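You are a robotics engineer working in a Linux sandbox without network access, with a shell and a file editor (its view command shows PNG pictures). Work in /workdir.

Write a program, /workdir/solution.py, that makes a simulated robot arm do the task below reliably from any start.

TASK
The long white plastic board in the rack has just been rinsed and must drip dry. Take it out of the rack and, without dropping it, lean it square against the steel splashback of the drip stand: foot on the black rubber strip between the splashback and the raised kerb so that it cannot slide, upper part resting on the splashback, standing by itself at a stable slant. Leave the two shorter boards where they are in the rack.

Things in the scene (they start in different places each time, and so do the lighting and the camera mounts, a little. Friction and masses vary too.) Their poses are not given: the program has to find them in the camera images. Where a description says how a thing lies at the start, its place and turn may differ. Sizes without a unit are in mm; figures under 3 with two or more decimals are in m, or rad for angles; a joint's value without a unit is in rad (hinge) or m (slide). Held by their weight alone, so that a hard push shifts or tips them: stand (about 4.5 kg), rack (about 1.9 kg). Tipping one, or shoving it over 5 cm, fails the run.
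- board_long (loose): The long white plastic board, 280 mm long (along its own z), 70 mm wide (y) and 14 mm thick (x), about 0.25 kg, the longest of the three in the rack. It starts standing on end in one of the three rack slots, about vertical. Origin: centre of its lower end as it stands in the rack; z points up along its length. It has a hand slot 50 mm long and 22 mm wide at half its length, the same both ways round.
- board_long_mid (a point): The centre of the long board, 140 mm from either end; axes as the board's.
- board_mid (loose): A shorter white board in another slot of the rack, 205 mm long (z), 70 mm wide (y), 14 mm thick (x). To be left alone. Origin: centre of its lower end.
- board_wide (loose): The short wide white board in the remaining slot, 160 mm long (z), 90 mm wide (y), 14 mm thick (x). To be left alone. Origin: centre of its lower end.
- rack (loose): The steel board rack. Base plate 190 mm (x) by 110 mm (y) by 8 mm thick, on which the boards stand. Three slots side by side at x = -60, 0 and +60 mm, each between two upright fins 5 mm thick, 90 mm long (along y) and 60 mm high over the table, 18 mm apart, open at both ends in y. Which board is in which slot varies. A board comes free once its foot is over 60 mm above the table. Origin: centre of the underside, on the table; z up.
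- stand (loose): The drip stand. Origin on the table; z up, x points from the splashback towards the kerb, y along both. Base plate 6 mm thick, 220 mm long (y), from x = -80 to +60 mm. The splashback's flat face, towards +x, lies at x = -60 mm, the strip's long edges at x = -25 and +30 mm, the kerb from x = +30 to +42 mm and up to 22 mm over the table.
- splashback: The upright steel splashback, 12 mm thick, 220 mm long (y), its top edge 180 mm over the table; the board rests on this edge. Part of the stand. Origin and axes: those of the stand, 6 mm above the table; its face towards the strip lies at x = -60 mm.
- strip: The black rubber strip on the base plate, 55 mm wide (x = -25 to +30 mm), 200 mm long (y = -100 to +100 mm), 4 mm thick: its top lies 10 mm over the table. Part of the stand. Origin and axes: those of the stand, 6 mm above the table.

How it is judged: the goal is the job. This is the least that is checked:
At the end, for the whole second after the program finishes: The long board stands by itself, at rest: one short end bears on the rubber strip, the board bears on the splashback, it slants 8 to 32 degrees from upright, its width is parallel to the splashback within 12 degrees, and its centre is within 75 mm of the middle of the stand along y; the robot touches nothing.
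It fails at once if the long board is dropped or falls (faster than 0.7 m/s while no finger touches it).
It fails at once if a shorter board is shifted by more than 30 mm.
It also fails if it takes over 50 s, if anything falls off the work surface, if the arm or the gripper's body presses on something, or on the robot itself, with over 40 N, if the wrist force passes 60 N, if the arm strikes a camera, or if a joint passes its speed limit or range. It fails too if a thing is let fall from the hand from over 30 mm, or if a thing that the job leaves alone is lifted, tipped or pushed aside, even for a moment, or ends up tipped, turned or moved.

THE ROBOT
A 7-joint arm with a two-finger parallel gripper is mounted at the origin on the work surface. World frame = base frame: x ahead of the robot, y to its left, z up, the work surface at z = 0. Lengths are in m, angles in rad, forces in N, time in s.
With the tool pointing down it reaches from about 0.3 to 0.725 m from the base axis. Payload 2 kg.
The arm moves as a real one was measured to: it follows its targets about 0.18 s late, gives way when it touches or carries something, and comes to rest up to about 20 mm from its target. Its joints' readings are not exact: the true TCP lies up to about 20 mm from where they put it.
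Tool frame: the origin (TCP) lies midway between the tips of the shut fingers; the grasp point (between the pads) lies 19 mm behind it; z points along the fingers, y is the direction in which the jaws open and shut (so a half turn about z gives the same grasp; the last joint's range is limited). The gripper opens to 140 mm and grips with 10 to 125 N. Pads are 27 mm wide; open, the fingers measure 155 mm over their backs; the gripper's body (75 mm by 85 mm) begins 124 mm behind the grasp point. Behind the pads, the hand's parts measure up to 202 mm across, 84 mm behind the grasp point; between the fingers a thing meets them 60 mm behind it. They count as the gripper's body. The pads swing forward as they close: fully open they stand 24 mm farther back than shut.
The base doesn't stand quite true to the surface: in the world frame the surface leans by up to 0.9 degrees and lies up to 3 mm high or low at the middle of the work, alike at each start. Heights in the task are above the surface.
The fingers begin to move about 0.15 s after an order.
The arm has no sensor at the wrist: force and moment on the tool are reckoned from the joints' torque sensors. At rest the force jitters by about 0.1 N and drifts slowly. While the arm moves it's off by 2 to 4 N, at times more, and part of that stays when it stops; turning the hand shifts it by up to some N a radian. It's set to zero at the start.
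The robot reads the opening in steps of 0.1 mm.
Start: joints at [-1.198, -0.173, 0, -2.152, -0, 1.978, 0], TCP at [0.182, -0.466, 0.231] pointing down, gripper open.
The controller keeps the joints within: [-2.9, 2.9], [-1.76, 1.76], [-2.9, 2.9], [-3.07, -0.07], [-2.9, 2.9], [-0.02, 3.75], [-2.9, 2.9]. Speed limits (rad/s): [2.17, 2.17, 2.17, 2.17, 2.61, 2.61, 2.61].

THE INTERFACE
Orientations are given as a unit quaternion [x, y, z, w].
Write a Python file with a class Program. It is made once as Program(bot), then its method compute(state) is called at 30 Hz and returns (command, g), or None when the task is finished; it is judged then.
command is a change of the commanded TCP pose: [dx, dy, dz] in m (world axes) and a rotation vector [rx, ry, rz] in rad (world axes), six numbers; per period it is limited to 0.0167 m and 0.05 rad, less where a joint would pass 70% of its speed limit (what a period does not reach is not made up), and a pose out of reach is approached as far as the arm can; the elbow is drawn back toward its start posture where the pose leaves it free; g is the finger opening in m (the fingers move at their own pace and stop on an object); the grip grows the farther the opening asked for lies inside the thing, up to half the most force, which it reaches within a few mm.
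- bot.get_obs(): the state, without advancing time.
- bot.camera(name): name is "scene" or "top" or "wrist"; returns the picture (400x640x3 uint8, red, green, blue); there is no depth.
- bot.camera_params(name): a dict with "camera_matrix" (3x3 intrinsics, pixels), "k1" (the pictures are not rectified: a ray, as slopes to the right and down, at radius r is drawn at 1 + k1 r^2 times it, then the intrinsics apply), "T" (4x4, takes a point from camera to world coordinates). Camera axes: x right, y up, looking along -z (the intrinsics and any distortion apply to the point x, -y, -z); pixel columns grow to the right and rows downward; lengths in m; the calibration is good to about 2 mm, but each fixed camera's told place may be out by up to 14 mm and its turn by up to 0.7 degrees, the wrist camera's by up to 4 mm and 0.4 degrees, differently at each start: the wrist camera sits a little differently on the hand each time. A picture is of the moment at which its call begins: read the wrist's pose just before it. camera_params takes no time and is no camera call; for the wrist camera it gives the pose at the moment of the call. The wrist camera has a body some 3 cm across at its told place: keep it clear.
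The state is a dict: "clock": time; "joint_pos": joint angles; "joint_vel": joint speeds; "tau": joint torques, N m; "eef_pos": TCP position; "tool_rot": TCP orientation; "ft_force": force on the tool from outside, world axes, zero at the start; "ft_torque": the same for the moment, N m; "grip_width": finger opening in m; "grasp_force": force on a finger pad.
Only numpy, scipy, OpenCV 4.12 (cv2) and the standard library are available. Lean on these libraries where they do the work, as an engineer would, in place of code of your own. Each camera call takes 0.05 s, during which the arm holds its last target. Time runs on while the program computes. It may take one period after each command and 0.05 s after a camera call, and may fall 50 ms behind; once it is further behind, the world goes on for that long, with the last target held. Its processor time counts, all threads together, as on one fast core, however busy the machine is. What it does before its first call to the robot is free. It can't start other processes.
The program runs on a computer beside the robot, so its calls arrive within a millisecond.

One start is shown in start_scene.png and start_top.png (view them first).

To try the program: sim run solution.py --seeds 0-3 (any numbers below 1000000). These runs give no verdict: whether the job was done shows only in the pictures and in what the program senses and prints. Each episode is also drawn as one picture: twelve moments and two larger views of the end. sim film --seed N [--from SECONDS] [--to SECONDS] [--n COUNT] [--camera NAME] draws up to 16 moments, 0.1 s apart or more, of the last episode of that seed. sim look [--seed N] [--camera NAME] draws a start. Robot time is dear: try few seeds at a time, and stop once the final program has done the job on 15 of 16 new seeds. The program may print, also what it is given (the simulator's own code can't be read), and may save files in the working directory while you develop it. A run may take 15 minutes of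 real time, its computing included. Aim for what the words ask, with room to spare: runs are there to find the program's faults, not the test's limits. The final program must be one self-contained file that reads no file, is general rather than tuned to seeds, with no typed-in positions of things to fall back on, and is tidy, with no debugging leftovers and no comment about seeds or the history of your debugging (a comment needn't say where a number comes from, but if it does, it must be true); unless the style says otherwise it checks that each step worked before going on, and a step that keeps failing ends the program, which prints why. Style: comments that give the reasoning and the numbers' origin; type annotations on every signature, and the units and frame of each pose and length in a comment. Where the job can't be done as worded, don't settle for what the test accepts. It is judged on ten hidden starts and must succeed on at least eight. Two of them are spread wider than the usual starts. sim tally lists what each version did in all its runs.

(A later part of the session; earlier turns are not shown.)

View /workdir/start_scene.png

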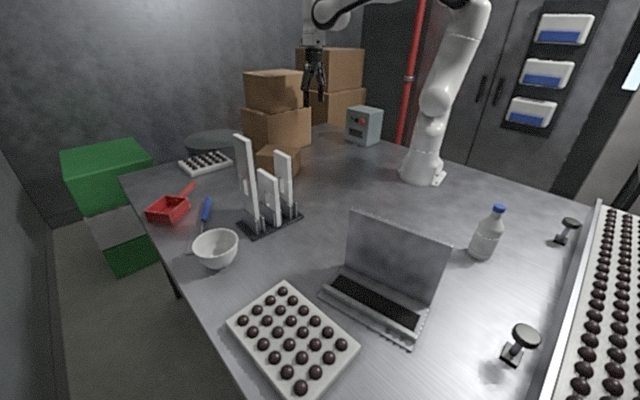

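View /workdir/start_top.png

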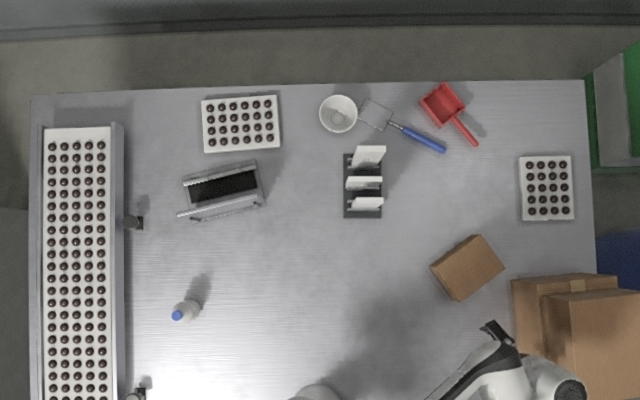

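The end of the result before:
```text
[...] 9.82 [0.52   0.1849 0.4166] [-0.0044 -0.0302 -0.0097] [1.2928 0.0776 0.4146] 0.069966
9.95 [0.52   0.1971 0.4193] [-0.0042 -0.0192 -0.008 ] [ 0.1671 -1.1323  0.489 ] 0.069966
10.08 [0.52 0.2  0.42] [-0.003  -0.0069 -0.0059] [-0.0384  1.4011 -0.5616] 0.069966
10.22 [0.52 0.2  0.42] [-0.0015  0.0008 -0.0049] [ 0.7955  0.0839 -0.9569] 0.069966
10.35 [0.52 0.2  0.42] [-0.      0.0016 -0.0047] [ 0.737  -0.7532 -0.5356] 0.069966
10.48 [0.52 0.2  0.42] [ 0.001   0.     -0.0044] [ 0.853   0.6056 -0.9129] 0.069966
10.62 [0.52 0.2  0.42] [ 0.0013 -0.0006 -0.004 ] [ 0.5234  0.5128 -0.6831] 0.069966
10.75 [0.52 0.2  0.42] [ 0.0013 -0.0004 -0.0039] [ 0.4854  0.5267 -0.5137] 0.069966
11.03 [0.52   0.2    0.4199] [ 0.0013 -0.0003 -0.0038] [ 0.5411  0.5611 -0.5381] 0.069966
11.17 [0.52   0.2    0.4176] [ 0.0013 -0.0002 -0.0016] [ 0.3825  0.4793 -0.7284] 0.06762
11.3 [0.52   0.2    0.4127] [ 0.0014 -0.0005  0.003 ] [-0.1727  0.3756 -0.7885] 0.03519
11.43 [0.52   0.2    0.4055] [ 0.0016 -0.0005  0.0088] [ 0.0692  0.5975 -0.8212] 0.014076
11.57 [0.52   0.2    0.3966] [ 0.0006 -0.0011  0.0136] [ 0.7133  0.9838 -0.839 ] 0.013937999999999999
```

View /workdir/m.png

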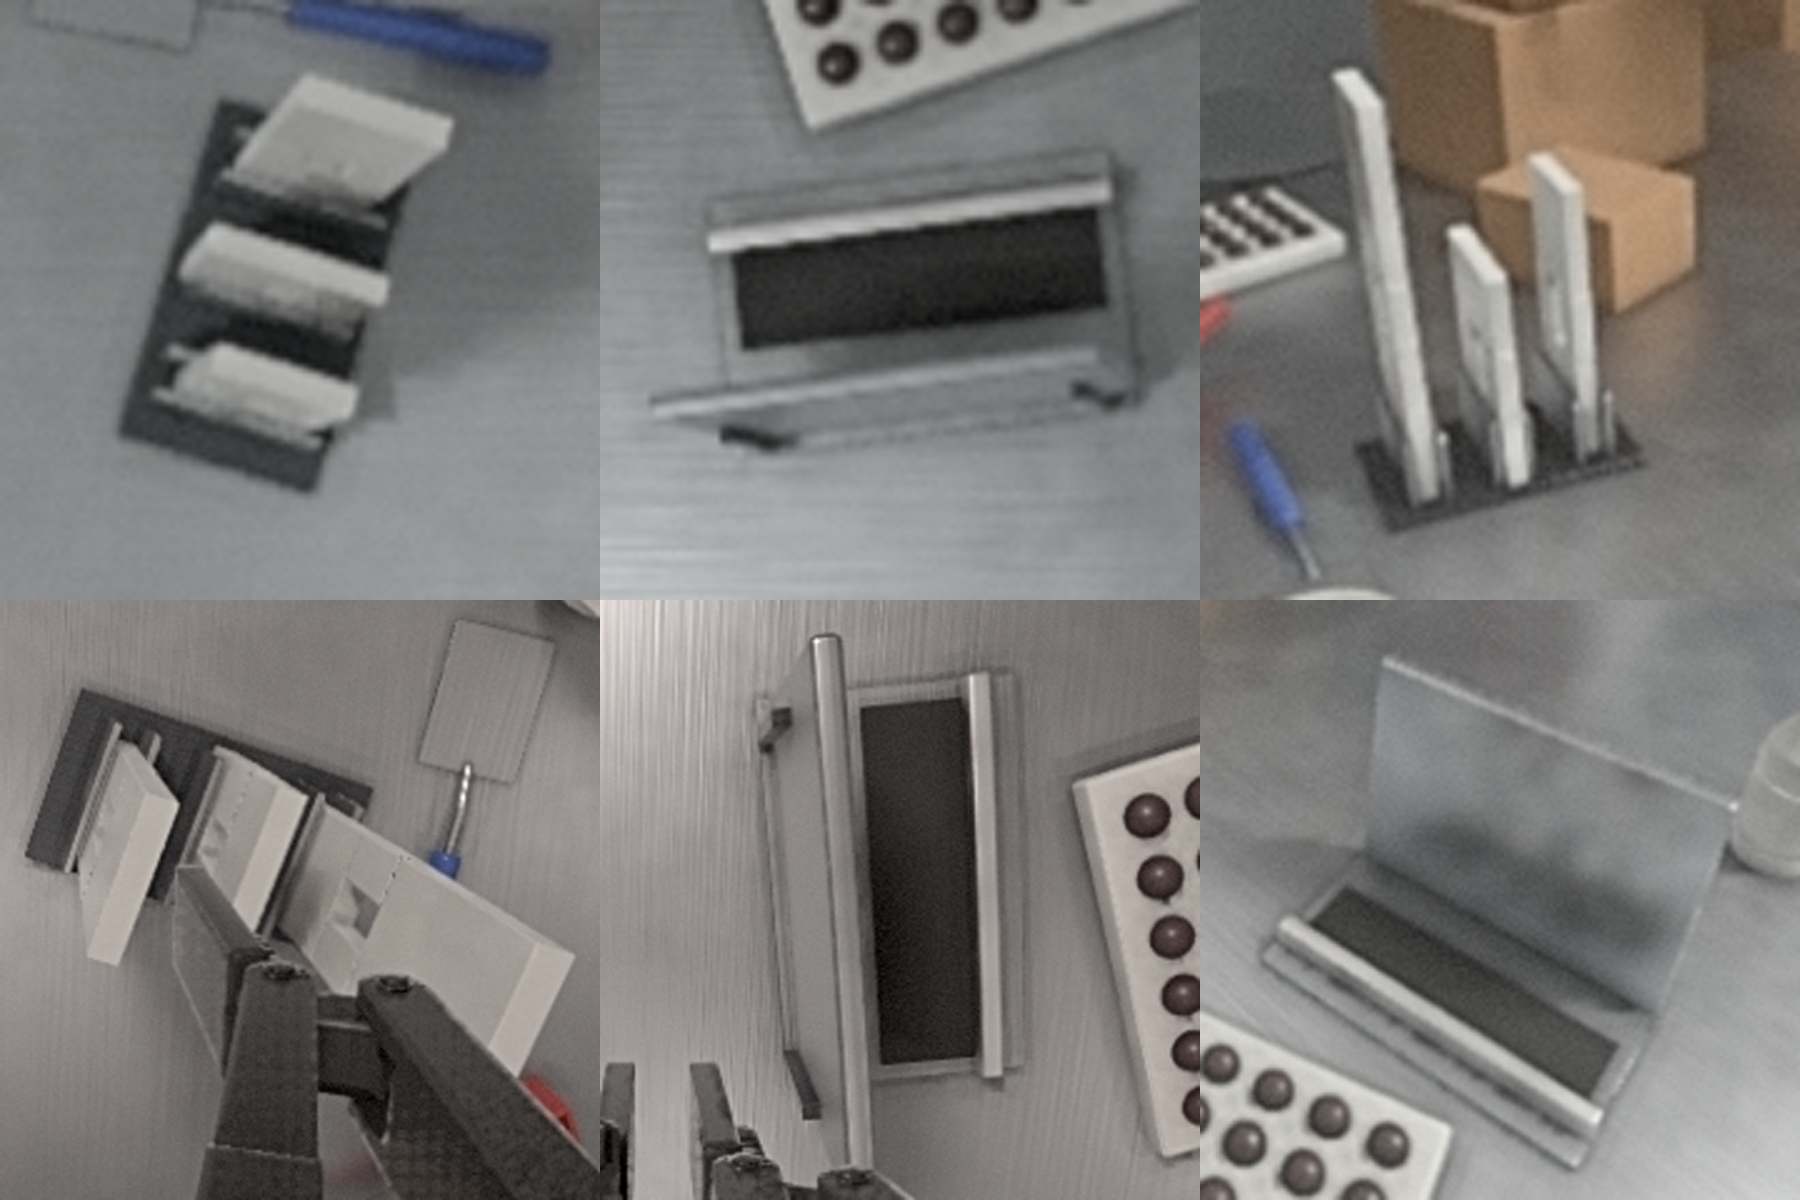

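```bash
cd /workdir; for s in $(seq 8 39); do sim look --seed $s --camera top; done | tail -1; cat > stat.py_ <<'E'
import cv2,numpy as np,pickle
np.set_printoptions(precision=3,suppress=True,linewidth=150)
S,L=pickle.load(open('d/probe.pkl','rb'))
def fk(q):
    a=[0,0,0,.0825,-.0825,0,.088];d=[.333,0,.316,0,.384,0,.107];al=np.pi/2*np.array([0,-1,1,1,-1,1,1]);T=np.eye(4)
    for i in range(7):
        c,s,ca,sa=np.cos(q[i]),np.sin(q[i]),np.cos(al[i]),np.sin(al[i])
        T=T@np.array([[c,-s,0,a[i]],[s*ca,c*ca,-sa,-sa*d[i]],[s*sa,c*sa,ca,ca*d[i]],[0,0,0,1]])
    return T
for s in S[::3]: print(np.linalg.inv(fk(s[1]['joint_pos']))@np.r_[s[1]['eef_pos'],1])
p=S[0][2];ref=cv2.cvtColor(S[0][3],cv2.COLOR_RGB2GRAY)
X,Y=np.meshgrid(np.arange(.3,.8,.003),np.arange(-.5,.5,.003),indexing='ij')
P=(np.stack([X,Y,0*X+.01],-1)-p['T'][:3,3])@p['T'][:3,:3];u=P[...,:2]/-P[...,2:]*[1,-1];u*=1+p['k1']*(u**2).sum(-1,keepdims=True);u=(u*p['camera_matrix'][0,0]+p['camera_matrix'][:2,2]).astype('f4')
def hp(g):
    g=np.log(g.astype('f4')+10);return cv2.GaussianBlur(g,(0,0),1.5)-cv2.GaussianBlur(g,(0,0),12)
def sh(a,b,x,y,w,h):
    m=25;a=cv2.copyMakeBorder(a,m,m,m,m,cv2.BORDER_REPLICATE)
    r=cv2.matchTemplate(a[y:y+h+2*m,x:x+w+2*m],b[y:y+h,x:x+w],cv2.TM_CCOEFF_NORMED);c=np.array([x+w/2,y+h/2]);return c,c+cv2.minMaxLoc(r)[3]-m
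out=[]
for k,i in enumerate(list(range(1,9))+list(range(11,43))):
    g=cv2.imread(f'pics/look_{i}.png',0)
    m=np.array([sh(hp(g),hp(ref),*b) for b in [(40,105,90,70),(515,155,70,80)]])
    A=cv2.estimateAffinePartial2D(m[:,0].copy(),m[:,1].copy())[0]
    g=cv2.warpAffine(g,A,(640,400),flags=cv2.WARP_INVERSE_MAP|1);r=cv2.remap(g,u,None,1)
    d=(r<.55*cv2.medianBlur(r,81)).astype('u1');d=cv2.morphologyEx(d,cv2.MORPH_CLOSE,np.ones((3,3)))
    r=cv2.cvtColor(r,8);r[abs(np.hypot(X,Y)-.7)<.0015]=(0,0,255);r[abs(np.hypot(X,Y)-.5)<.0015]=(255,0,0)
    out.append(r[::-1,::-1])
cv2.imwrite('m.png',np.vstack([np.hstack(out[5*i:5*i+5]) for i in range(8)]))
E
python3 stat.py_
```

View /workdir/m.png

```text
picture: /workdir/pics/look_42.png
[ 0.    -0.     0.244  1.   ]
[-0.    -0.     0.244  1.   ]
[-0.    -0.     0.244  1.   ]
[-0.     0.     0.244  1.   ]
[-0.     0.     0.244  1.   ]
```

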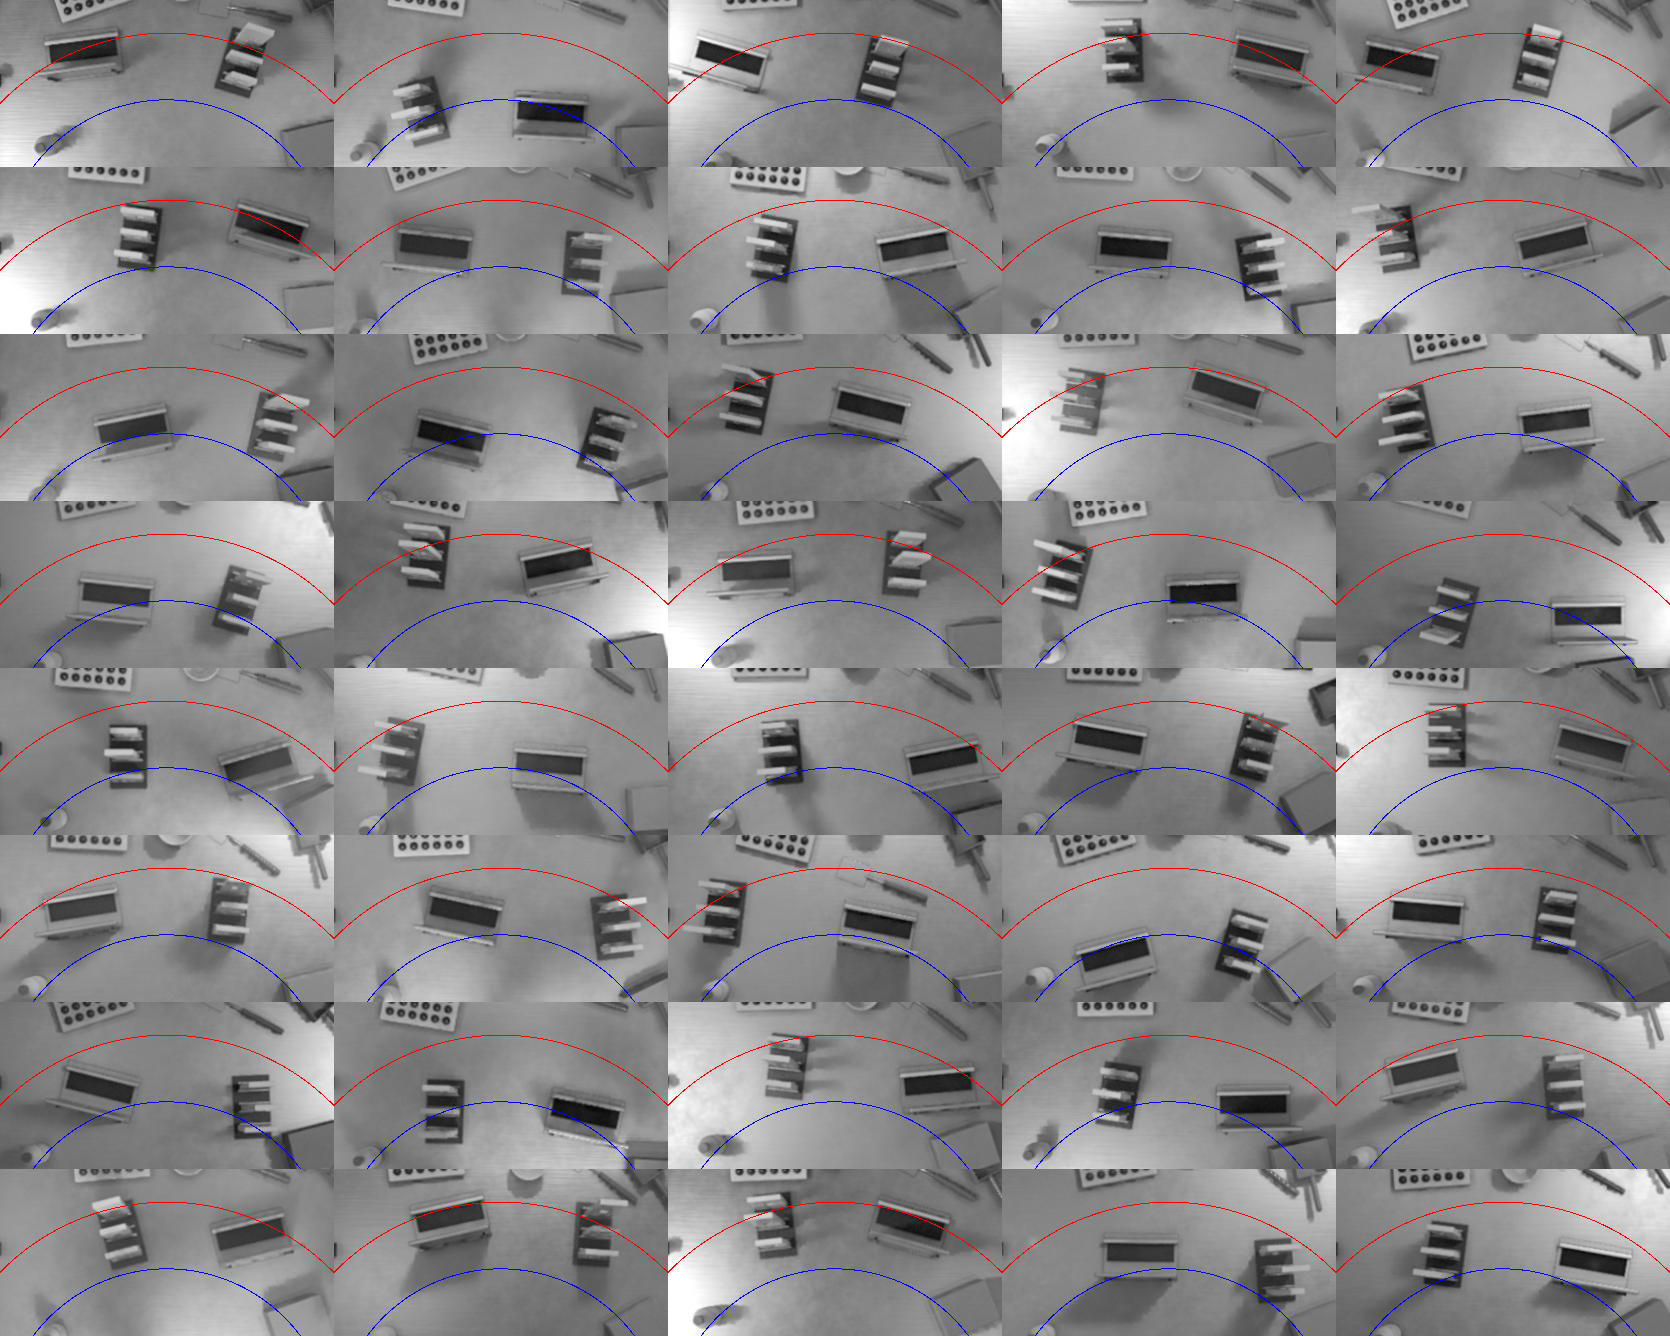

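```bash
cd /workdir; rm stat.py_; cat > vis.py <<'E'
"""Take the long board out of the rack and lean it against the drip stand's splashback.

The fixed cameras find the rack and the stand roughly. The wrist camera then measures each
from close by, so that most of the error of the joint readings cancels. The board is gripped
across its width near the top: that leaves the hand free to pitch outwards for reach, and the
jaws open sideways, clear of the other boards and of the splashback.

Conventions: m, rad, N and s unless marked. A Pose is a 4x4 matrix that takes points from a
thing's own frame to the world frame, unless its comment names another frame. Sizes of things
and figures for the robot are those of the task description.
"""
from itertools import permutations, product
from typing import Any, Callable, Generator, NamedTuple, Optional, Sequence

import cv2
import numpy as np
from scipy.optimize import least_squares
from scipy.spatial.transform import Rotation

Array = np.ndarray
Pose = np.ndarray

# ---------------------------------------------------------------- geometry


def shift(x: float = 0.0, y: float = 0.0, z: float = 0.0) -> Pose:
    """A pure translation (m)."""
    pose = np.eye(4)
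    pose[:3, 3] = x, y, z
    return pose


def turn(x: float = 0.0, y: float = 0.0, z: float = 0.0) -> Pose:
    """A pure rotation, given as a rotation vector (rad)."""
    pose = np.eye(4)
    pose[:3, :3] = Rotation.from_rotvec([x, y, z]).as_matrix()
    return pose


def apply(pose: Pose, points: Array) -> Array:
    """Points (..., 3; m) taken from the pose's own frame to its parent frame."""
    return points @ pose[:3, :3].T + pose[:3, 3]


def difference(to: Pose, start: Pose) -> Array:
    """Translation (m) and rotation vector (rad), world axes, that lead from start to `to`."""
    spin = Rotation.from_matrix(to[:3, :3] @ start[:3, :3].T).as_rotvec()
    return np.r_[to[:3, 3] - start[:3, 3], spin]


def displaced(pose: Pose, step: Array) -> Pose:
    """The inverse of difference(): the pose moved by step (m and rad, world axes)."""
    out = turn(*step[3:]) @ pose
    out[:3, 3] = pose[:3, 3] + step[:3]
    return out


def heading(pose: Pose) -> float:
    """Direction of the pose's x axis about its parent's z (rad)."""
    return float(np.arctan2(pose[1, 0], pose[0, 0]))


def levelled(pose: Pose) -> Pose:
    """The pose with the same origin and heading, and z straight up."""
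    return shift(*pose[:3, 3]) @ turn(z=heading(pose))


# ---------------------------------------------------------------- the things, as boxes


class Box(NamedTuple):
    centre: Pose  # in the frame of the thing that it is part of
    half: Array   # half sizes (m) along its own axes
    look: str     # "dark", "white", "steel", or "screen" for a part that only hides others


def box(x: tuple[float, float], width: float, z: tuple[float, float], look: str) -> Box:
    """A box over the given x and z spans, centred on y = 0 (m, the thing's frame)."""
    half = np.array([x[1] - x[0], width, z[1] - z[0]]) / 2
    return Box(shift(sum(x) / 2, 0.0, sum(z) / 2), half, look)


def placed(model: Sequence[Box], pose: Pose, look: Optional[str] = None) -> list[Box]:
    """The model put at `pose` in another thing's frame, optionally with another look."""
    return [Box(pose @ part.centre, part.half, look or part.look) for part in model]


LENGTH, WIDTH, THICKNESS = 0.280, 0.070, 0.014  # m, the long board
FACES = (-THICKNESS / 2, THICKNESS / 2)         # m, board x
LONG_BOARD = [box(FACES, WIDTH, (0.0, LENGTH), "white")]
MID_BOARD = [box(FACES, 0.070, (0.0, 0.205), "white")]
WIDE_BOARD = [box(FACES, 0.090, (0.0, 0.160), "white")]

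SLOTS = (-0.060, 0.0, 0.060)  # m, rack x
PLATE_TOP = 0.008             # m, rack z
PLATE = box((-0.095, 0.095), 0.110, (0.0, PLATE_TOP), "dark")
FINS = [box((x + side - 0.0025, x + side + 0.0025), 0.090, (PLATE_TOP, 0.060), "screen")
        for x in SLOTS for side in (-0.0115, 0.0115)]

STRIP_TOP = 0.010               # m, stand z
EDGE_X, EDGE_Z = -0.060, 0.180  # m, stand frame: the splashback edge that the board rests on
STRIP = box((-0.025, 0.030), 0.200, (0.006, STRIP_TOP), "dark")
STAND = [STRIP, box((0.030, 0.042), 0.220, (0.006, 0.022), "steel"),
         box((EDGE_X - 0.012, EDGE_X), 0.220, (0.006, EDGE_Z), "steel")]


def rack_model(slots: Sequence[float]) -> list[Box]:
    """The long, mid and wide board at the given places (m, rack x), then the rack itself."""
    boards = [placed(board, shift(x, 0.0, PLATE_TOP))[0]
              for board, x in zip((LONG_BOARD, MID_BOARD, WIDE_BOARD), slots)]
    return boards + [PLATE] + FINS


# ---------------------------------------------------------------- vision

FAINT = 0.02  # slope of log brightness per pixel below which an edge is lost in the grain


def sample(image: Array, pixels: Array) -> Array:
    """The image interpolated at pixels (n, m, 2); zero outside it."""
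    return cv2.remap(image, pixels.astype(np.float32), None, cv2.INTER_LINEAR)


class View:
    """A picture with its calibration, reduced to brightness slopes."""

    def __init__(self, rgb: Array, params: dict[str, Any], hidden: Optional[Array] = None) -> None:
        """`hidden` outlines a part of the picture to ignore (pixels)."""
        self.pose = np.array(params["T"])  # camera in the world
        self.matrix = np.array(params["camera_matrix"])
        self.k1 = float(params["k1"])
        # In log brightness an edge is equally strong under bright and dim light.
        grey = np.log(cv2.cvtColor(rgb, cv2.COLOR_RGB2GRAY).astype(np.float32) + 20.0)
        grey = cv2.GaussianBlur(grey, (0, 0), 0.8)
        self.slope = np.dstack([cv2.Sobel(grey, -1, 1, 0), cv2.Sobel(grey, -1, 0, 1)]) / 8
        self.usable = np.ones(grey.shape, np.float32)
        if hidden is not None:
            cv2.fillPoly(self.usable, [hidden], 0.0)
        self.slope *= self.usable[..., None]
        # Edge direction regardless of strength: plain, and with its angle doubled, which
        # forgets which side is the brighter one. Both average to zero over clutter.
        u, v = np.moveaxis(self.slope, 2, 0) / np.sqrt((self.slope ** 2).sum(2) + FAINT ** 2)
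        self.direction = np.dstack([u, v, u * u - v * v, 2 * u * v])

    def project(self, points: Array) -> Array:
        """World points (..., 3; m) as pixels (..., 2)."""
        local = apply(np.linalg.inv(self.pose), points)
        x, y = -local[..., 0] / local[..., 2], local[..., 1] / local[..., 2]
        bend = 1 + self.k1 * np.minimum(x * x + y * y, 3.0)  # capped far outside the picture
        return np.stack([self.matrix[0, 0] * x * bend + self.matrix[0, 2],
                         self.matrix[1, 1] * y * bend + self.matrix[1, 2]], -1)

    def pixel_size(self, point: Array) -> float:
        """Length (m) that one pixel covers at a world point."""
        return float(np.linalg.norm(point - self.pose[:3, 3]) / self.matrix[0, 0])


class Outline(NamedTuple):
    points: Array   # (n, 3) m, the thing's frame
    normals: Array  # (n, 2) unit vectors in the picture, pointing out of the box
    dark: Array     # (n,) whether brightness is known to rise along the normal


def blocked(points: Array, eye: Array, part: Box) -> Array:
    """Which points the box hides from the eye (m, the thing's frame), by the slab test."""
    into = np.linalg.inv(part.centre)
    start = apply(into, points)
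    ray = apply(into, eye) - start + 1e-12
    low, high = (-part.half - start) / ray, (part.half - start) / ray
    return np.maximum(np.minimum(low, high).max(1), 1e-4) < np.maximum(low, high).min(1)


def outline(model: Sequence[Box], pose: Pose, view: View, spacing: float) -> Outline:
    """Points about `spacing` pixels apart along those edges of the model that the view shows."""
    eye = apply(np.linalg.inv(pose), view.pose[:3, 3])
    rows = []
    for part in model:
        if part.look == "screen":
            continue
        local_eye = apply(np.linalg.inv(part.centre), eye)
        for axis, side_a, side_b in product(range(3), (-1, 1), (-1, 1)):
            corner = np.roll([0, side_a, side_b], axis)
            faces_seen = np.sum(corner * local_eye > part.half)
            # Between two visible faces an edge shows only where one of them is a light top.
            if faces_seen == 0 or (faces_seen == 2 and (part.look == "dark" or corner[2] < 1)):
                continue
            along = np.eye(3)[axis]
            ends = apply(part.centre, np.array([corner - along, corner + along]) * part.half)
            span = np.linalg.norm(np.diff(view.project(apply(pose, ends)), axis=0))
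            count = int(min(span / spacing, 80))
            extras = np.r_[part.centre[:3, axis], part.centre[:3, 3], part.look == "dark"]
            rows.append(np.c_[np.linspace(*ends, 2 * count + 1)[1::2], np.tile(extras, (count, 1))])
    points, along, centres, dark = np.split(np.vstack(rows), [3, 6, 9], axis=1)
    pixels = view.project(apply(pose, points))
    tangents = view.project(apply(pose, points + 1e-3 * along)) - pixels
    inwards = view.project(apply(pose, points + 0.01 * (centres - points))) - pixels
    normals = tangents[:, ::-1] * [1, -1] / np.linalg.norm(tangents, axis=1, keepdims=True)
    normals[(normals * inwards).sum(1) > 0] *= -1
    seen = sample(view.usable, pixels[None])[0] > 0.99
    for part in model:
        seen &= ~blocked(points, eye, part)
    return Outline(points[seen], normals[seen], dark[seen, 0] > 0)


def search(model: Sequence[Box], guess: Pose, view: View, radius: float,
           turns: Sequence[float] = (0.0,)) -> tuple[float, Pose]:
    """Best match and its pose, within `radius` (m) of the guess on the table, over the turns (rad)."""
    step = 0.004  # m; the picture is blurred to suit, so that no edge falls between two steps
    field = cv2.GaussianBlur(view.direction, (0, 0), 0.6 * step / view.pixel_size(guess[:3, 3]))
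    ticks = np.arange(-radius, radius + step / 2, step)
    offsets = np.array(list(product(ticks, ticks, [0.0])))
    best = (0.0, guess)
    for angle in turns:
        pose = guess @ turn(z=angle)
        points, normals, dark = outline(model, pose, view, 5.0)
        if len(points) == 0:
            continue
        u, v = normals.T
        expected = np.c_[u * dark, v * dark, (u * u - v * v) * ~dark, 2 * u * v * ~dark]
        found = sample(field, view.project(apply(pose, points) + offsets[:, None]))
        scores = found.reshape(len(offsets), -1) @ expected.ravel()
        if scores.max() > best[0]:
            best = (float(scores.max()), shift(*offsets[scores.argmax()]) @ pose)
    return best


def nearest_edges(edges: Outline, pixels: Array, view: View, reach: float) -> tuple[Array, Array]:
    """Offset (pixels) along each normal to the best edge within reach, and its weight (0 to 1)."""
    ticks = np.arange(-reach - 1.0, reach + 1.5)
    slopes = sample(view.slope, pixels[:, None] + ticks[:, None] * edges.normals[:, None])
    across = (slopes * edges.normals[:, None]).sum(2)
    across = np.where(edges.dark[:, None], across, np.abs(across))
    before, here, after = across[:, :-2], across[:, 1:-1], across[:, 2:]
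    # An edge is a peak of the slope that runs within about 30 degrees of the model's edge.
    peak = (here > before) & (here >= after) & (here > 0.85 * np.linalg.norm(slopes[:, 1:-1], axis=2))
    strength = peak * here
    pick = np.arange(len(pixels)), np.argmax(strength * np.exp(-(ticks[1:-1] / reach) ** 2), 1)
    bend = np.minimum(before[pick] - 2 * here[pick] + after[pick], -1e-6)
    offset = ticks[1:-1][pick[1]] + np.clip((before[pick] - after[pick]) / (2 * bend), -0.5, 0.5)
    return offset, strength[pick] ** 2 / (strength[pick] ** 2 + FAINT ** 2)


def refine(model: Sequence[Box], guess: Pose, view: View, doubt: Sequence[float],
           reaches: Sequence[float] = (6, 4, 3, 2, 2)) -> tuple[float, Pose]:
    """Fit the model's edges to the picture's; returns the share of them found, and the pose.

    `doubt` is the guess's standard error (3 times m, 3 times rad, the thing's own axes), and
    `reaches` says how far (pixels) each round looks for edges.
    """
    def pose_at(x: Array) -> Pose:
        return guess @ shift(*(x * doubt)[:3]) @ turn(*(x * doubt)[3:])

    def misses(x: Array) -> Array:
        moved = view.project(apply(pose_at(x), edges.points)) - pixels
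        return (moved * edges.normals).sum(1) - offset

    def residuals(x: Array) -> Array:
        # Neighbouring points share their errors, so the prior is counted several times over.
        return np.r_[np.sqrt(weight) * misses(x), np.tile(x / 4, 32)]

    x = np.zeros(6)
    for reach in reaches:
        edges = outline(model, pose_at(x), view, 3.0)
        if len(edges.points) < 20:
            return 0.0, guess
        pixels = view.project(apply(pose_at(x), edges.points))
        offset, weight = nearest_edges(edges, pixels, view, reach)
        x = least_squares(residuals, x, loss="cauchy", f_scale=reach / 3, max_nfev=8).x
    return float(np.mean((np.abs(misses(x)) < 1.2) & (weight > 0.15))), pose_at(x)


def dark_rectangles(part: Box, view: View, count: int = 3) -> list[Pose]:
    """The likeliest poses of a thing on the table, going by the rim of its dark flat part.

    The rim is the same after a half turn; the pose with x away from the robot is returned.
    """
    cell = 0.003  # m, about one pixel of the top camera
    # The picture redrawn as a plan of the part's top level, over all that the arm can reach.
    x, y = np.meshgrid(np.arange(0.2, 0.9, cell), np.arange(-0.6, 0.6, cell))
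    level = np.full_like(x, part.centre[2, 3] + part.half[2])
    pixels = view.project(np.dstack([x, y, level]))
    direction = sample(view.direction, pixels)[..., :2]
    plan = [(direction * np.gradient(pixels, axis=axis)).sum(2).astype(np.float32) for axis in (1, 0)]
    angles = np.radians(np.arange(-88, 90, 4))
    grid = np.mgrid[-40:41, -40:41][::-1] * cell
    scores = []
    for angle in angles:
        local = np.abs(np.tensordot(turn(z=-angle)[:2, :2], grid, 1))
        outside = np.tanh(np.maximum(local[0] - part.half[0], local[1] - part.half[1]) / cell)
        scores.append(sum(cv2.filter2D(layer, -1, np.gradient(outside, axis=axis),
                                       borderType=cv2.BORDER_CONSTANT)
                          for layer, axis in zip(plan, (1, 0))))
    best, which = np.max(scores, 0), np.argmax(scores, 0)
    poses = []
    for _ in range(count):
        at = np.unravel_index(best.argmax(), best.shape)
        poses.append(shift(x[at], y[at]) @ turn(z=angles[which[at]]) @ shift(-part.centre[0, 3]))
        best[np.hypot(x - x[at], y - y[at]) < 0.1] = -np.inf
    return poses


def find_roughly(top: View) -> tuple[Pose, Pose]:
    """Poses of the stand and of the rack from the top camera, good to about 30 mm."""
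    turns = np.radians([-2.0, 0.0, 2.0])
    stand = max((search(STAND, pose, top, 0.008, turns) for pose in dark_rectangles(STRIP, top)),
                key=itemgetter(0))[1]
    # The two cannot overlap, which keeps the strip from being taken for the rack's plate.
    places = [pose for pose in dark_rectangles(PLATE, top, 4)
              if np.linalg.norm(pose[:2, 3] - stand[:2, 3]) > 0.15]
    rack = max((search(rack_model(slots), pose, top, 0.008, turns)
                for pose in places[:2] for slots in permutations(SLOTS)), key=itemgetter(0))[1]
    return stand, rack
E
sed -i 's/^from typing/from operator import itemgetter\nfrom typing/' vis.py
cat > dev.py <<'E'
import cv2,numpy as np
from vis import *
np.set_printoptions(precision=4,suppress=True,linewidth=170)
def draw(rgb,v,items,size=300,pad=15):
    P=[v.project(apply(p,outline(m,p,v,3).points)) for m,p in items];A=np.vstack(P)
    c=(A.min(0)+A.max(0))/2;w=np.ptp(A,axis=0).max()+2*pad;s=size/w
    M=np.array([[s,0,size/2-s*c[0]],[0,s,size/2-s*c[1]]])
    im=cv2.warpAffine(np.ascontiguousarray(rgb[...,::-1]),M,(size,size),flags=cv2.INTER_CUBIC)
    for Q,col in zip(P,[(0,0,255),(0,200,0),(255,0,0)]):
        for q in Q: cv2.circle(im,tuple(int(16*t) for t in M@[*q,1]),14,col,-1,cv2.LINE_AA,4)
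    return im
def sheet(I,n,f='m.png'):
    I=I+[I[0]*0]*(-len(I)%n);cv2.imwrite(f,np.vstack([np.hstack(I[i:i+n]) for i in range(0,len(I),n)]))
E
cat > t1.py <<'E'
from dev import *
import pickle,time
S,L=pickle.load(open('d/probe.pkl','rb'));I=[]
for k,i in enumerate(list(range(1,9))+list(range(11,43))):
    rgb=cv2.imread(f'pics/look_{i}.png')[...,::-1].copy();t=time.process_time();v=View(rgb,S[0][2])
    st,ra=find_roughly(v);t=time.process_time()-t
    r=sorted([(*search(rack_model(s),ra,v,.008),s) for s in permutations(SLOTS)],key=lambda a:-a[0])
    print(k,st[:2,3],round(np.degrees(heading(st))),ra[:2,3],round(np.degrees(heading(ra))),(st-ra)[:2,3],[(round(a[0]),a[2][0]) for a in r[:3]],round(t,2))
    I+=[draw(rgb,v,[(STAND,st)],160),draw(rgb,v,[(rack_model(r[0][2]),r[0][1])],160)]
sheet(I,10)
E
OMP_NUM_THREADS=1 python3 t1.py
```

View /workdir/m.png

```text
0 [0.6445 0.2517] 8 [ 0.614 -0.222] -16 [0.0305 0.4737] [(57, 0.06), (48, -0.06), (46, 0.06)] 1.14
1 [ 0.4525 -0.1288] -4 [0.461 0.251] 16 [-0.0085 -0.3798] [(60, 0.0), (56, 0.0), (55, -0.06)] 1.04
2 [0.6296 0.2887] -16 [ 0.593 -0.171] -14 [0.0366 0.4597] [(62, 0.06), (49, 0.0), (49, 0.06)] 1.06
3 [ 0.6506 -0.2995] -12 [0.663 0.135] 2 [-0.0124 -0.4345] [(54, 0.0), (46, 0.0), (46, -0.06)] 1.1
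4 [0.5815 0.3223] -10 [ 0.597 -0.09 ] -12 [-0.0155  0.4123] [(61, 0.06), (59, 0.06), (57, -0.06)] 1.09
5 [ 0.6296 -0.2933] -16 [0.592 0.09 ] -6 [ 0.0376 -0.3833] [(69, -0.06), (59, 0.0), (56, -0.06)] 1.12
6 [0.5455 0.2163] -6 [ 0.497 -0.238] -4 [0.0485 0.4543] [(59, 0.06), (57, 0.06), (53, 0.0)] 1.06
7 [ 0.5515 -0.2613] 10 [0.558 0.162] -12 [-0.0065 -0.4233] [(70, 0.0), (68, 0.0), (66, -0.06)] 1.09
8 [0.5545 0.0992] -6 [ 0.497 -0.27 ] 8 [0.0575 0.3692] [(70, 0.06), (70, 0.06), (67, 0.0)] 1.07
9 [ 0.5546 -0.1655] 14 [0.572 0.307] 10 [-0.0174 -0.4725] [(55, 0.06), (46, 0.06), (43, -0.06)] 1.05
10 [0.5036 0.0685] 14 [ 0.531 -0.341] -10 [-0.0274  0.4095] [(67, 0.06), (64, 0.06), (55, -0.06)] 1.05
11 [0.5066 0.1265] -12 [ 0.495 -0.327] -16 [0.0116 0.4535] [(49, -0.06), (46, -0.06), (45, 0.06)] 1.06
12 [ 0.5906 -0.1165] -14 [0.61  0.249] -12 [-0.0194 -0.3655] [(71, 0.06), (69, 0.06), (63, -0.06)] 1.07
13 [ 0.6446 -0.1723] -16 [0.595 0.249] -10 [ 0.0496 -0.4213] [(52, 0.0), (49, 0.0), (48, -0.06)] 1.04
14 [ 0.5215 -0.1773] 8 [0.526 0.261] 10 [-0.0045 -0.4383] [(66, -0.06), (61, 0.06), (58, 0.06)] 1.05
15 [0.4945 0.1432] -4 [ 0.5   -0.219] -10 [-0.0055  0.3622] [(61, 0.06), (59, 0.06), (57, -0.06)] 1.05
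16 [ 0.6026 -0.1985] 12 [0.623 0.192] -6 [-0.0204 -0.3905] [(68, 0.0), (65, 0.0), (57, -0.06)] 1.05
17 [0.5935 0.2428] 2 [ 0.604 -0.199] -6 [-0.0105  0.4418] [(59, 0.0), (47, -0.06), (45, 0.06)] 1.07
18 [ 0.5335 -0.0992] 4 [0.574 0.312] -14 [-0.0405 -0.4112] [(80, 0.06), (75, 0.06), (75, 0.0)] 1.05
19 [ 0.4465 -0.243 ] 0 [0.45  0.156] -14 [-0.0035 -0.399 ] [(67, -0.06), (66, -0.06), (56, 0.06)] 1.06
20 [ 0.4976 -0.2617] 14 [0.527 0.119] -2 [-0.0294 -0.3807] [(68, 0.0), (64, -0.06), (64, 0.0)] 1.04
21 [ 0.5275 -0.1288] -6 [0.568 0.311] -12 [-0.0405 -0.4398] [(72, -0.06), (66, -0.06), (63, 0.06)] 1.08
22 [ 0.5426 -0.3365] 12 [0.563 0.15 ] 4 [-0.0204 -0.4865] [(61, -0.06), (54, 0.06), (53, -0.06)] 1.08
23 [0.5726 0.1535] -10 [ 0.554 -0.288] -14 [0.0186 0.4415] [(52, 0.06), (48, -0.06), (45, 0.0)] 1.07
24 [ 0.5606 -0.2543] -14 [0.593 0.174] 0 [-0.0324 -0.4283] [(56, -0.06), (52, 0.0), (51, -0.06)] 1.11
25 [0.5786 0.2485] 12 [ 0.591 -0.183] -2 [-0.0124  0.4315] [(56, 0.06), (53, -0.06), (50, 0.06)] 1.1
26 [0.5606 0.0905] -12 [ 0.517 -0.354] 6 [0.0436 0.4445] [(75, 0.06), (72, 0.06), (68, 0.0)] 1.1
27 [ 0.5426 -0.1435] -12 [0.584 0.311] -6 [-0.0414 -0.4545] [(74, -0.06), (70, -0.06), (65, 0.06)] 1.03
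28 [0.4286 0.1583] 16 [ 0.477 -0.216] -14 [-0.0484  0.3743] [(70, -0.06), (68, -0.06), (66, 0.0)] 1.06
29 [0.5395 0.2222] -2 [ 0.536 -0.165] -6 [0.0035 0.3872] [(63, -0.06), (59, 0.06), (58, 0.0)] 1.11
30 [0.5456 0.1805] -12 [ 0.496 -0.282] 4 [0.0496 0.4625] [(60, 0.0), (58, 0.0), (58, 0.06)] 1.1
31 [ 0.4525 -0.2817] -10 [0.447 0.141] 2 [ 0.0055 -0.4227] [(70, -0.06), (67, 0.06), (66, -0.06)] 1.12
32 [ 0.5575 -0.3393] 6 [0.604 0.114] -6 [-0.0465 -0.4533] [(56, 0.0), (52, -0.06), (50, 0.0)] 1.14
33 [ 0.5035 -0.27  ] 0 [0.532 0.138] -10 [-0.0285 -0.408 ] [(69, 0.0), (68, 0.0), (62, -0.06)] 1.12
34 [0.5666 0.1973] 14 [ 0.533 -0.21 ] 8 [0.0336 0.4073] [(68, 0.06), (65, 0.06), (60, -0.06)] 1.11
35 [ 0.5996 -0.2627] 18 [0.59  0.129] 16 [ 0.0096 -0.3917] [(56, 0.06), (48, 0.0), (47, 0.0)] 1.1
36 [0.6566 0.1795] 12 [ 0.605 -0.256] -4 [0.0516 0.4355] [(50, 0.06), (48, 0.06), (44, -0.06)] 1.08
37 [ 0.6446 -0.2215] -14 [0.621 0.186] 10 [ 0.0236 -0.4075] [(53, 0.0), (46, 0.0), (44, -0.06)] 1.06
38 [0.5355 0.095 ] -2 [ 0.492 -0.307] 6 [0.0435 0.402 ] [(65, 0.0), (62, 0.0), (59, -0.06)] 1.06
39 [ 0.5065 -0.2757] -10 [0.533 0.168] -8 [-0.0265 -0.4437] [(75, -0.06), (70, 0.0), (70, 0.06)] 1.08
```

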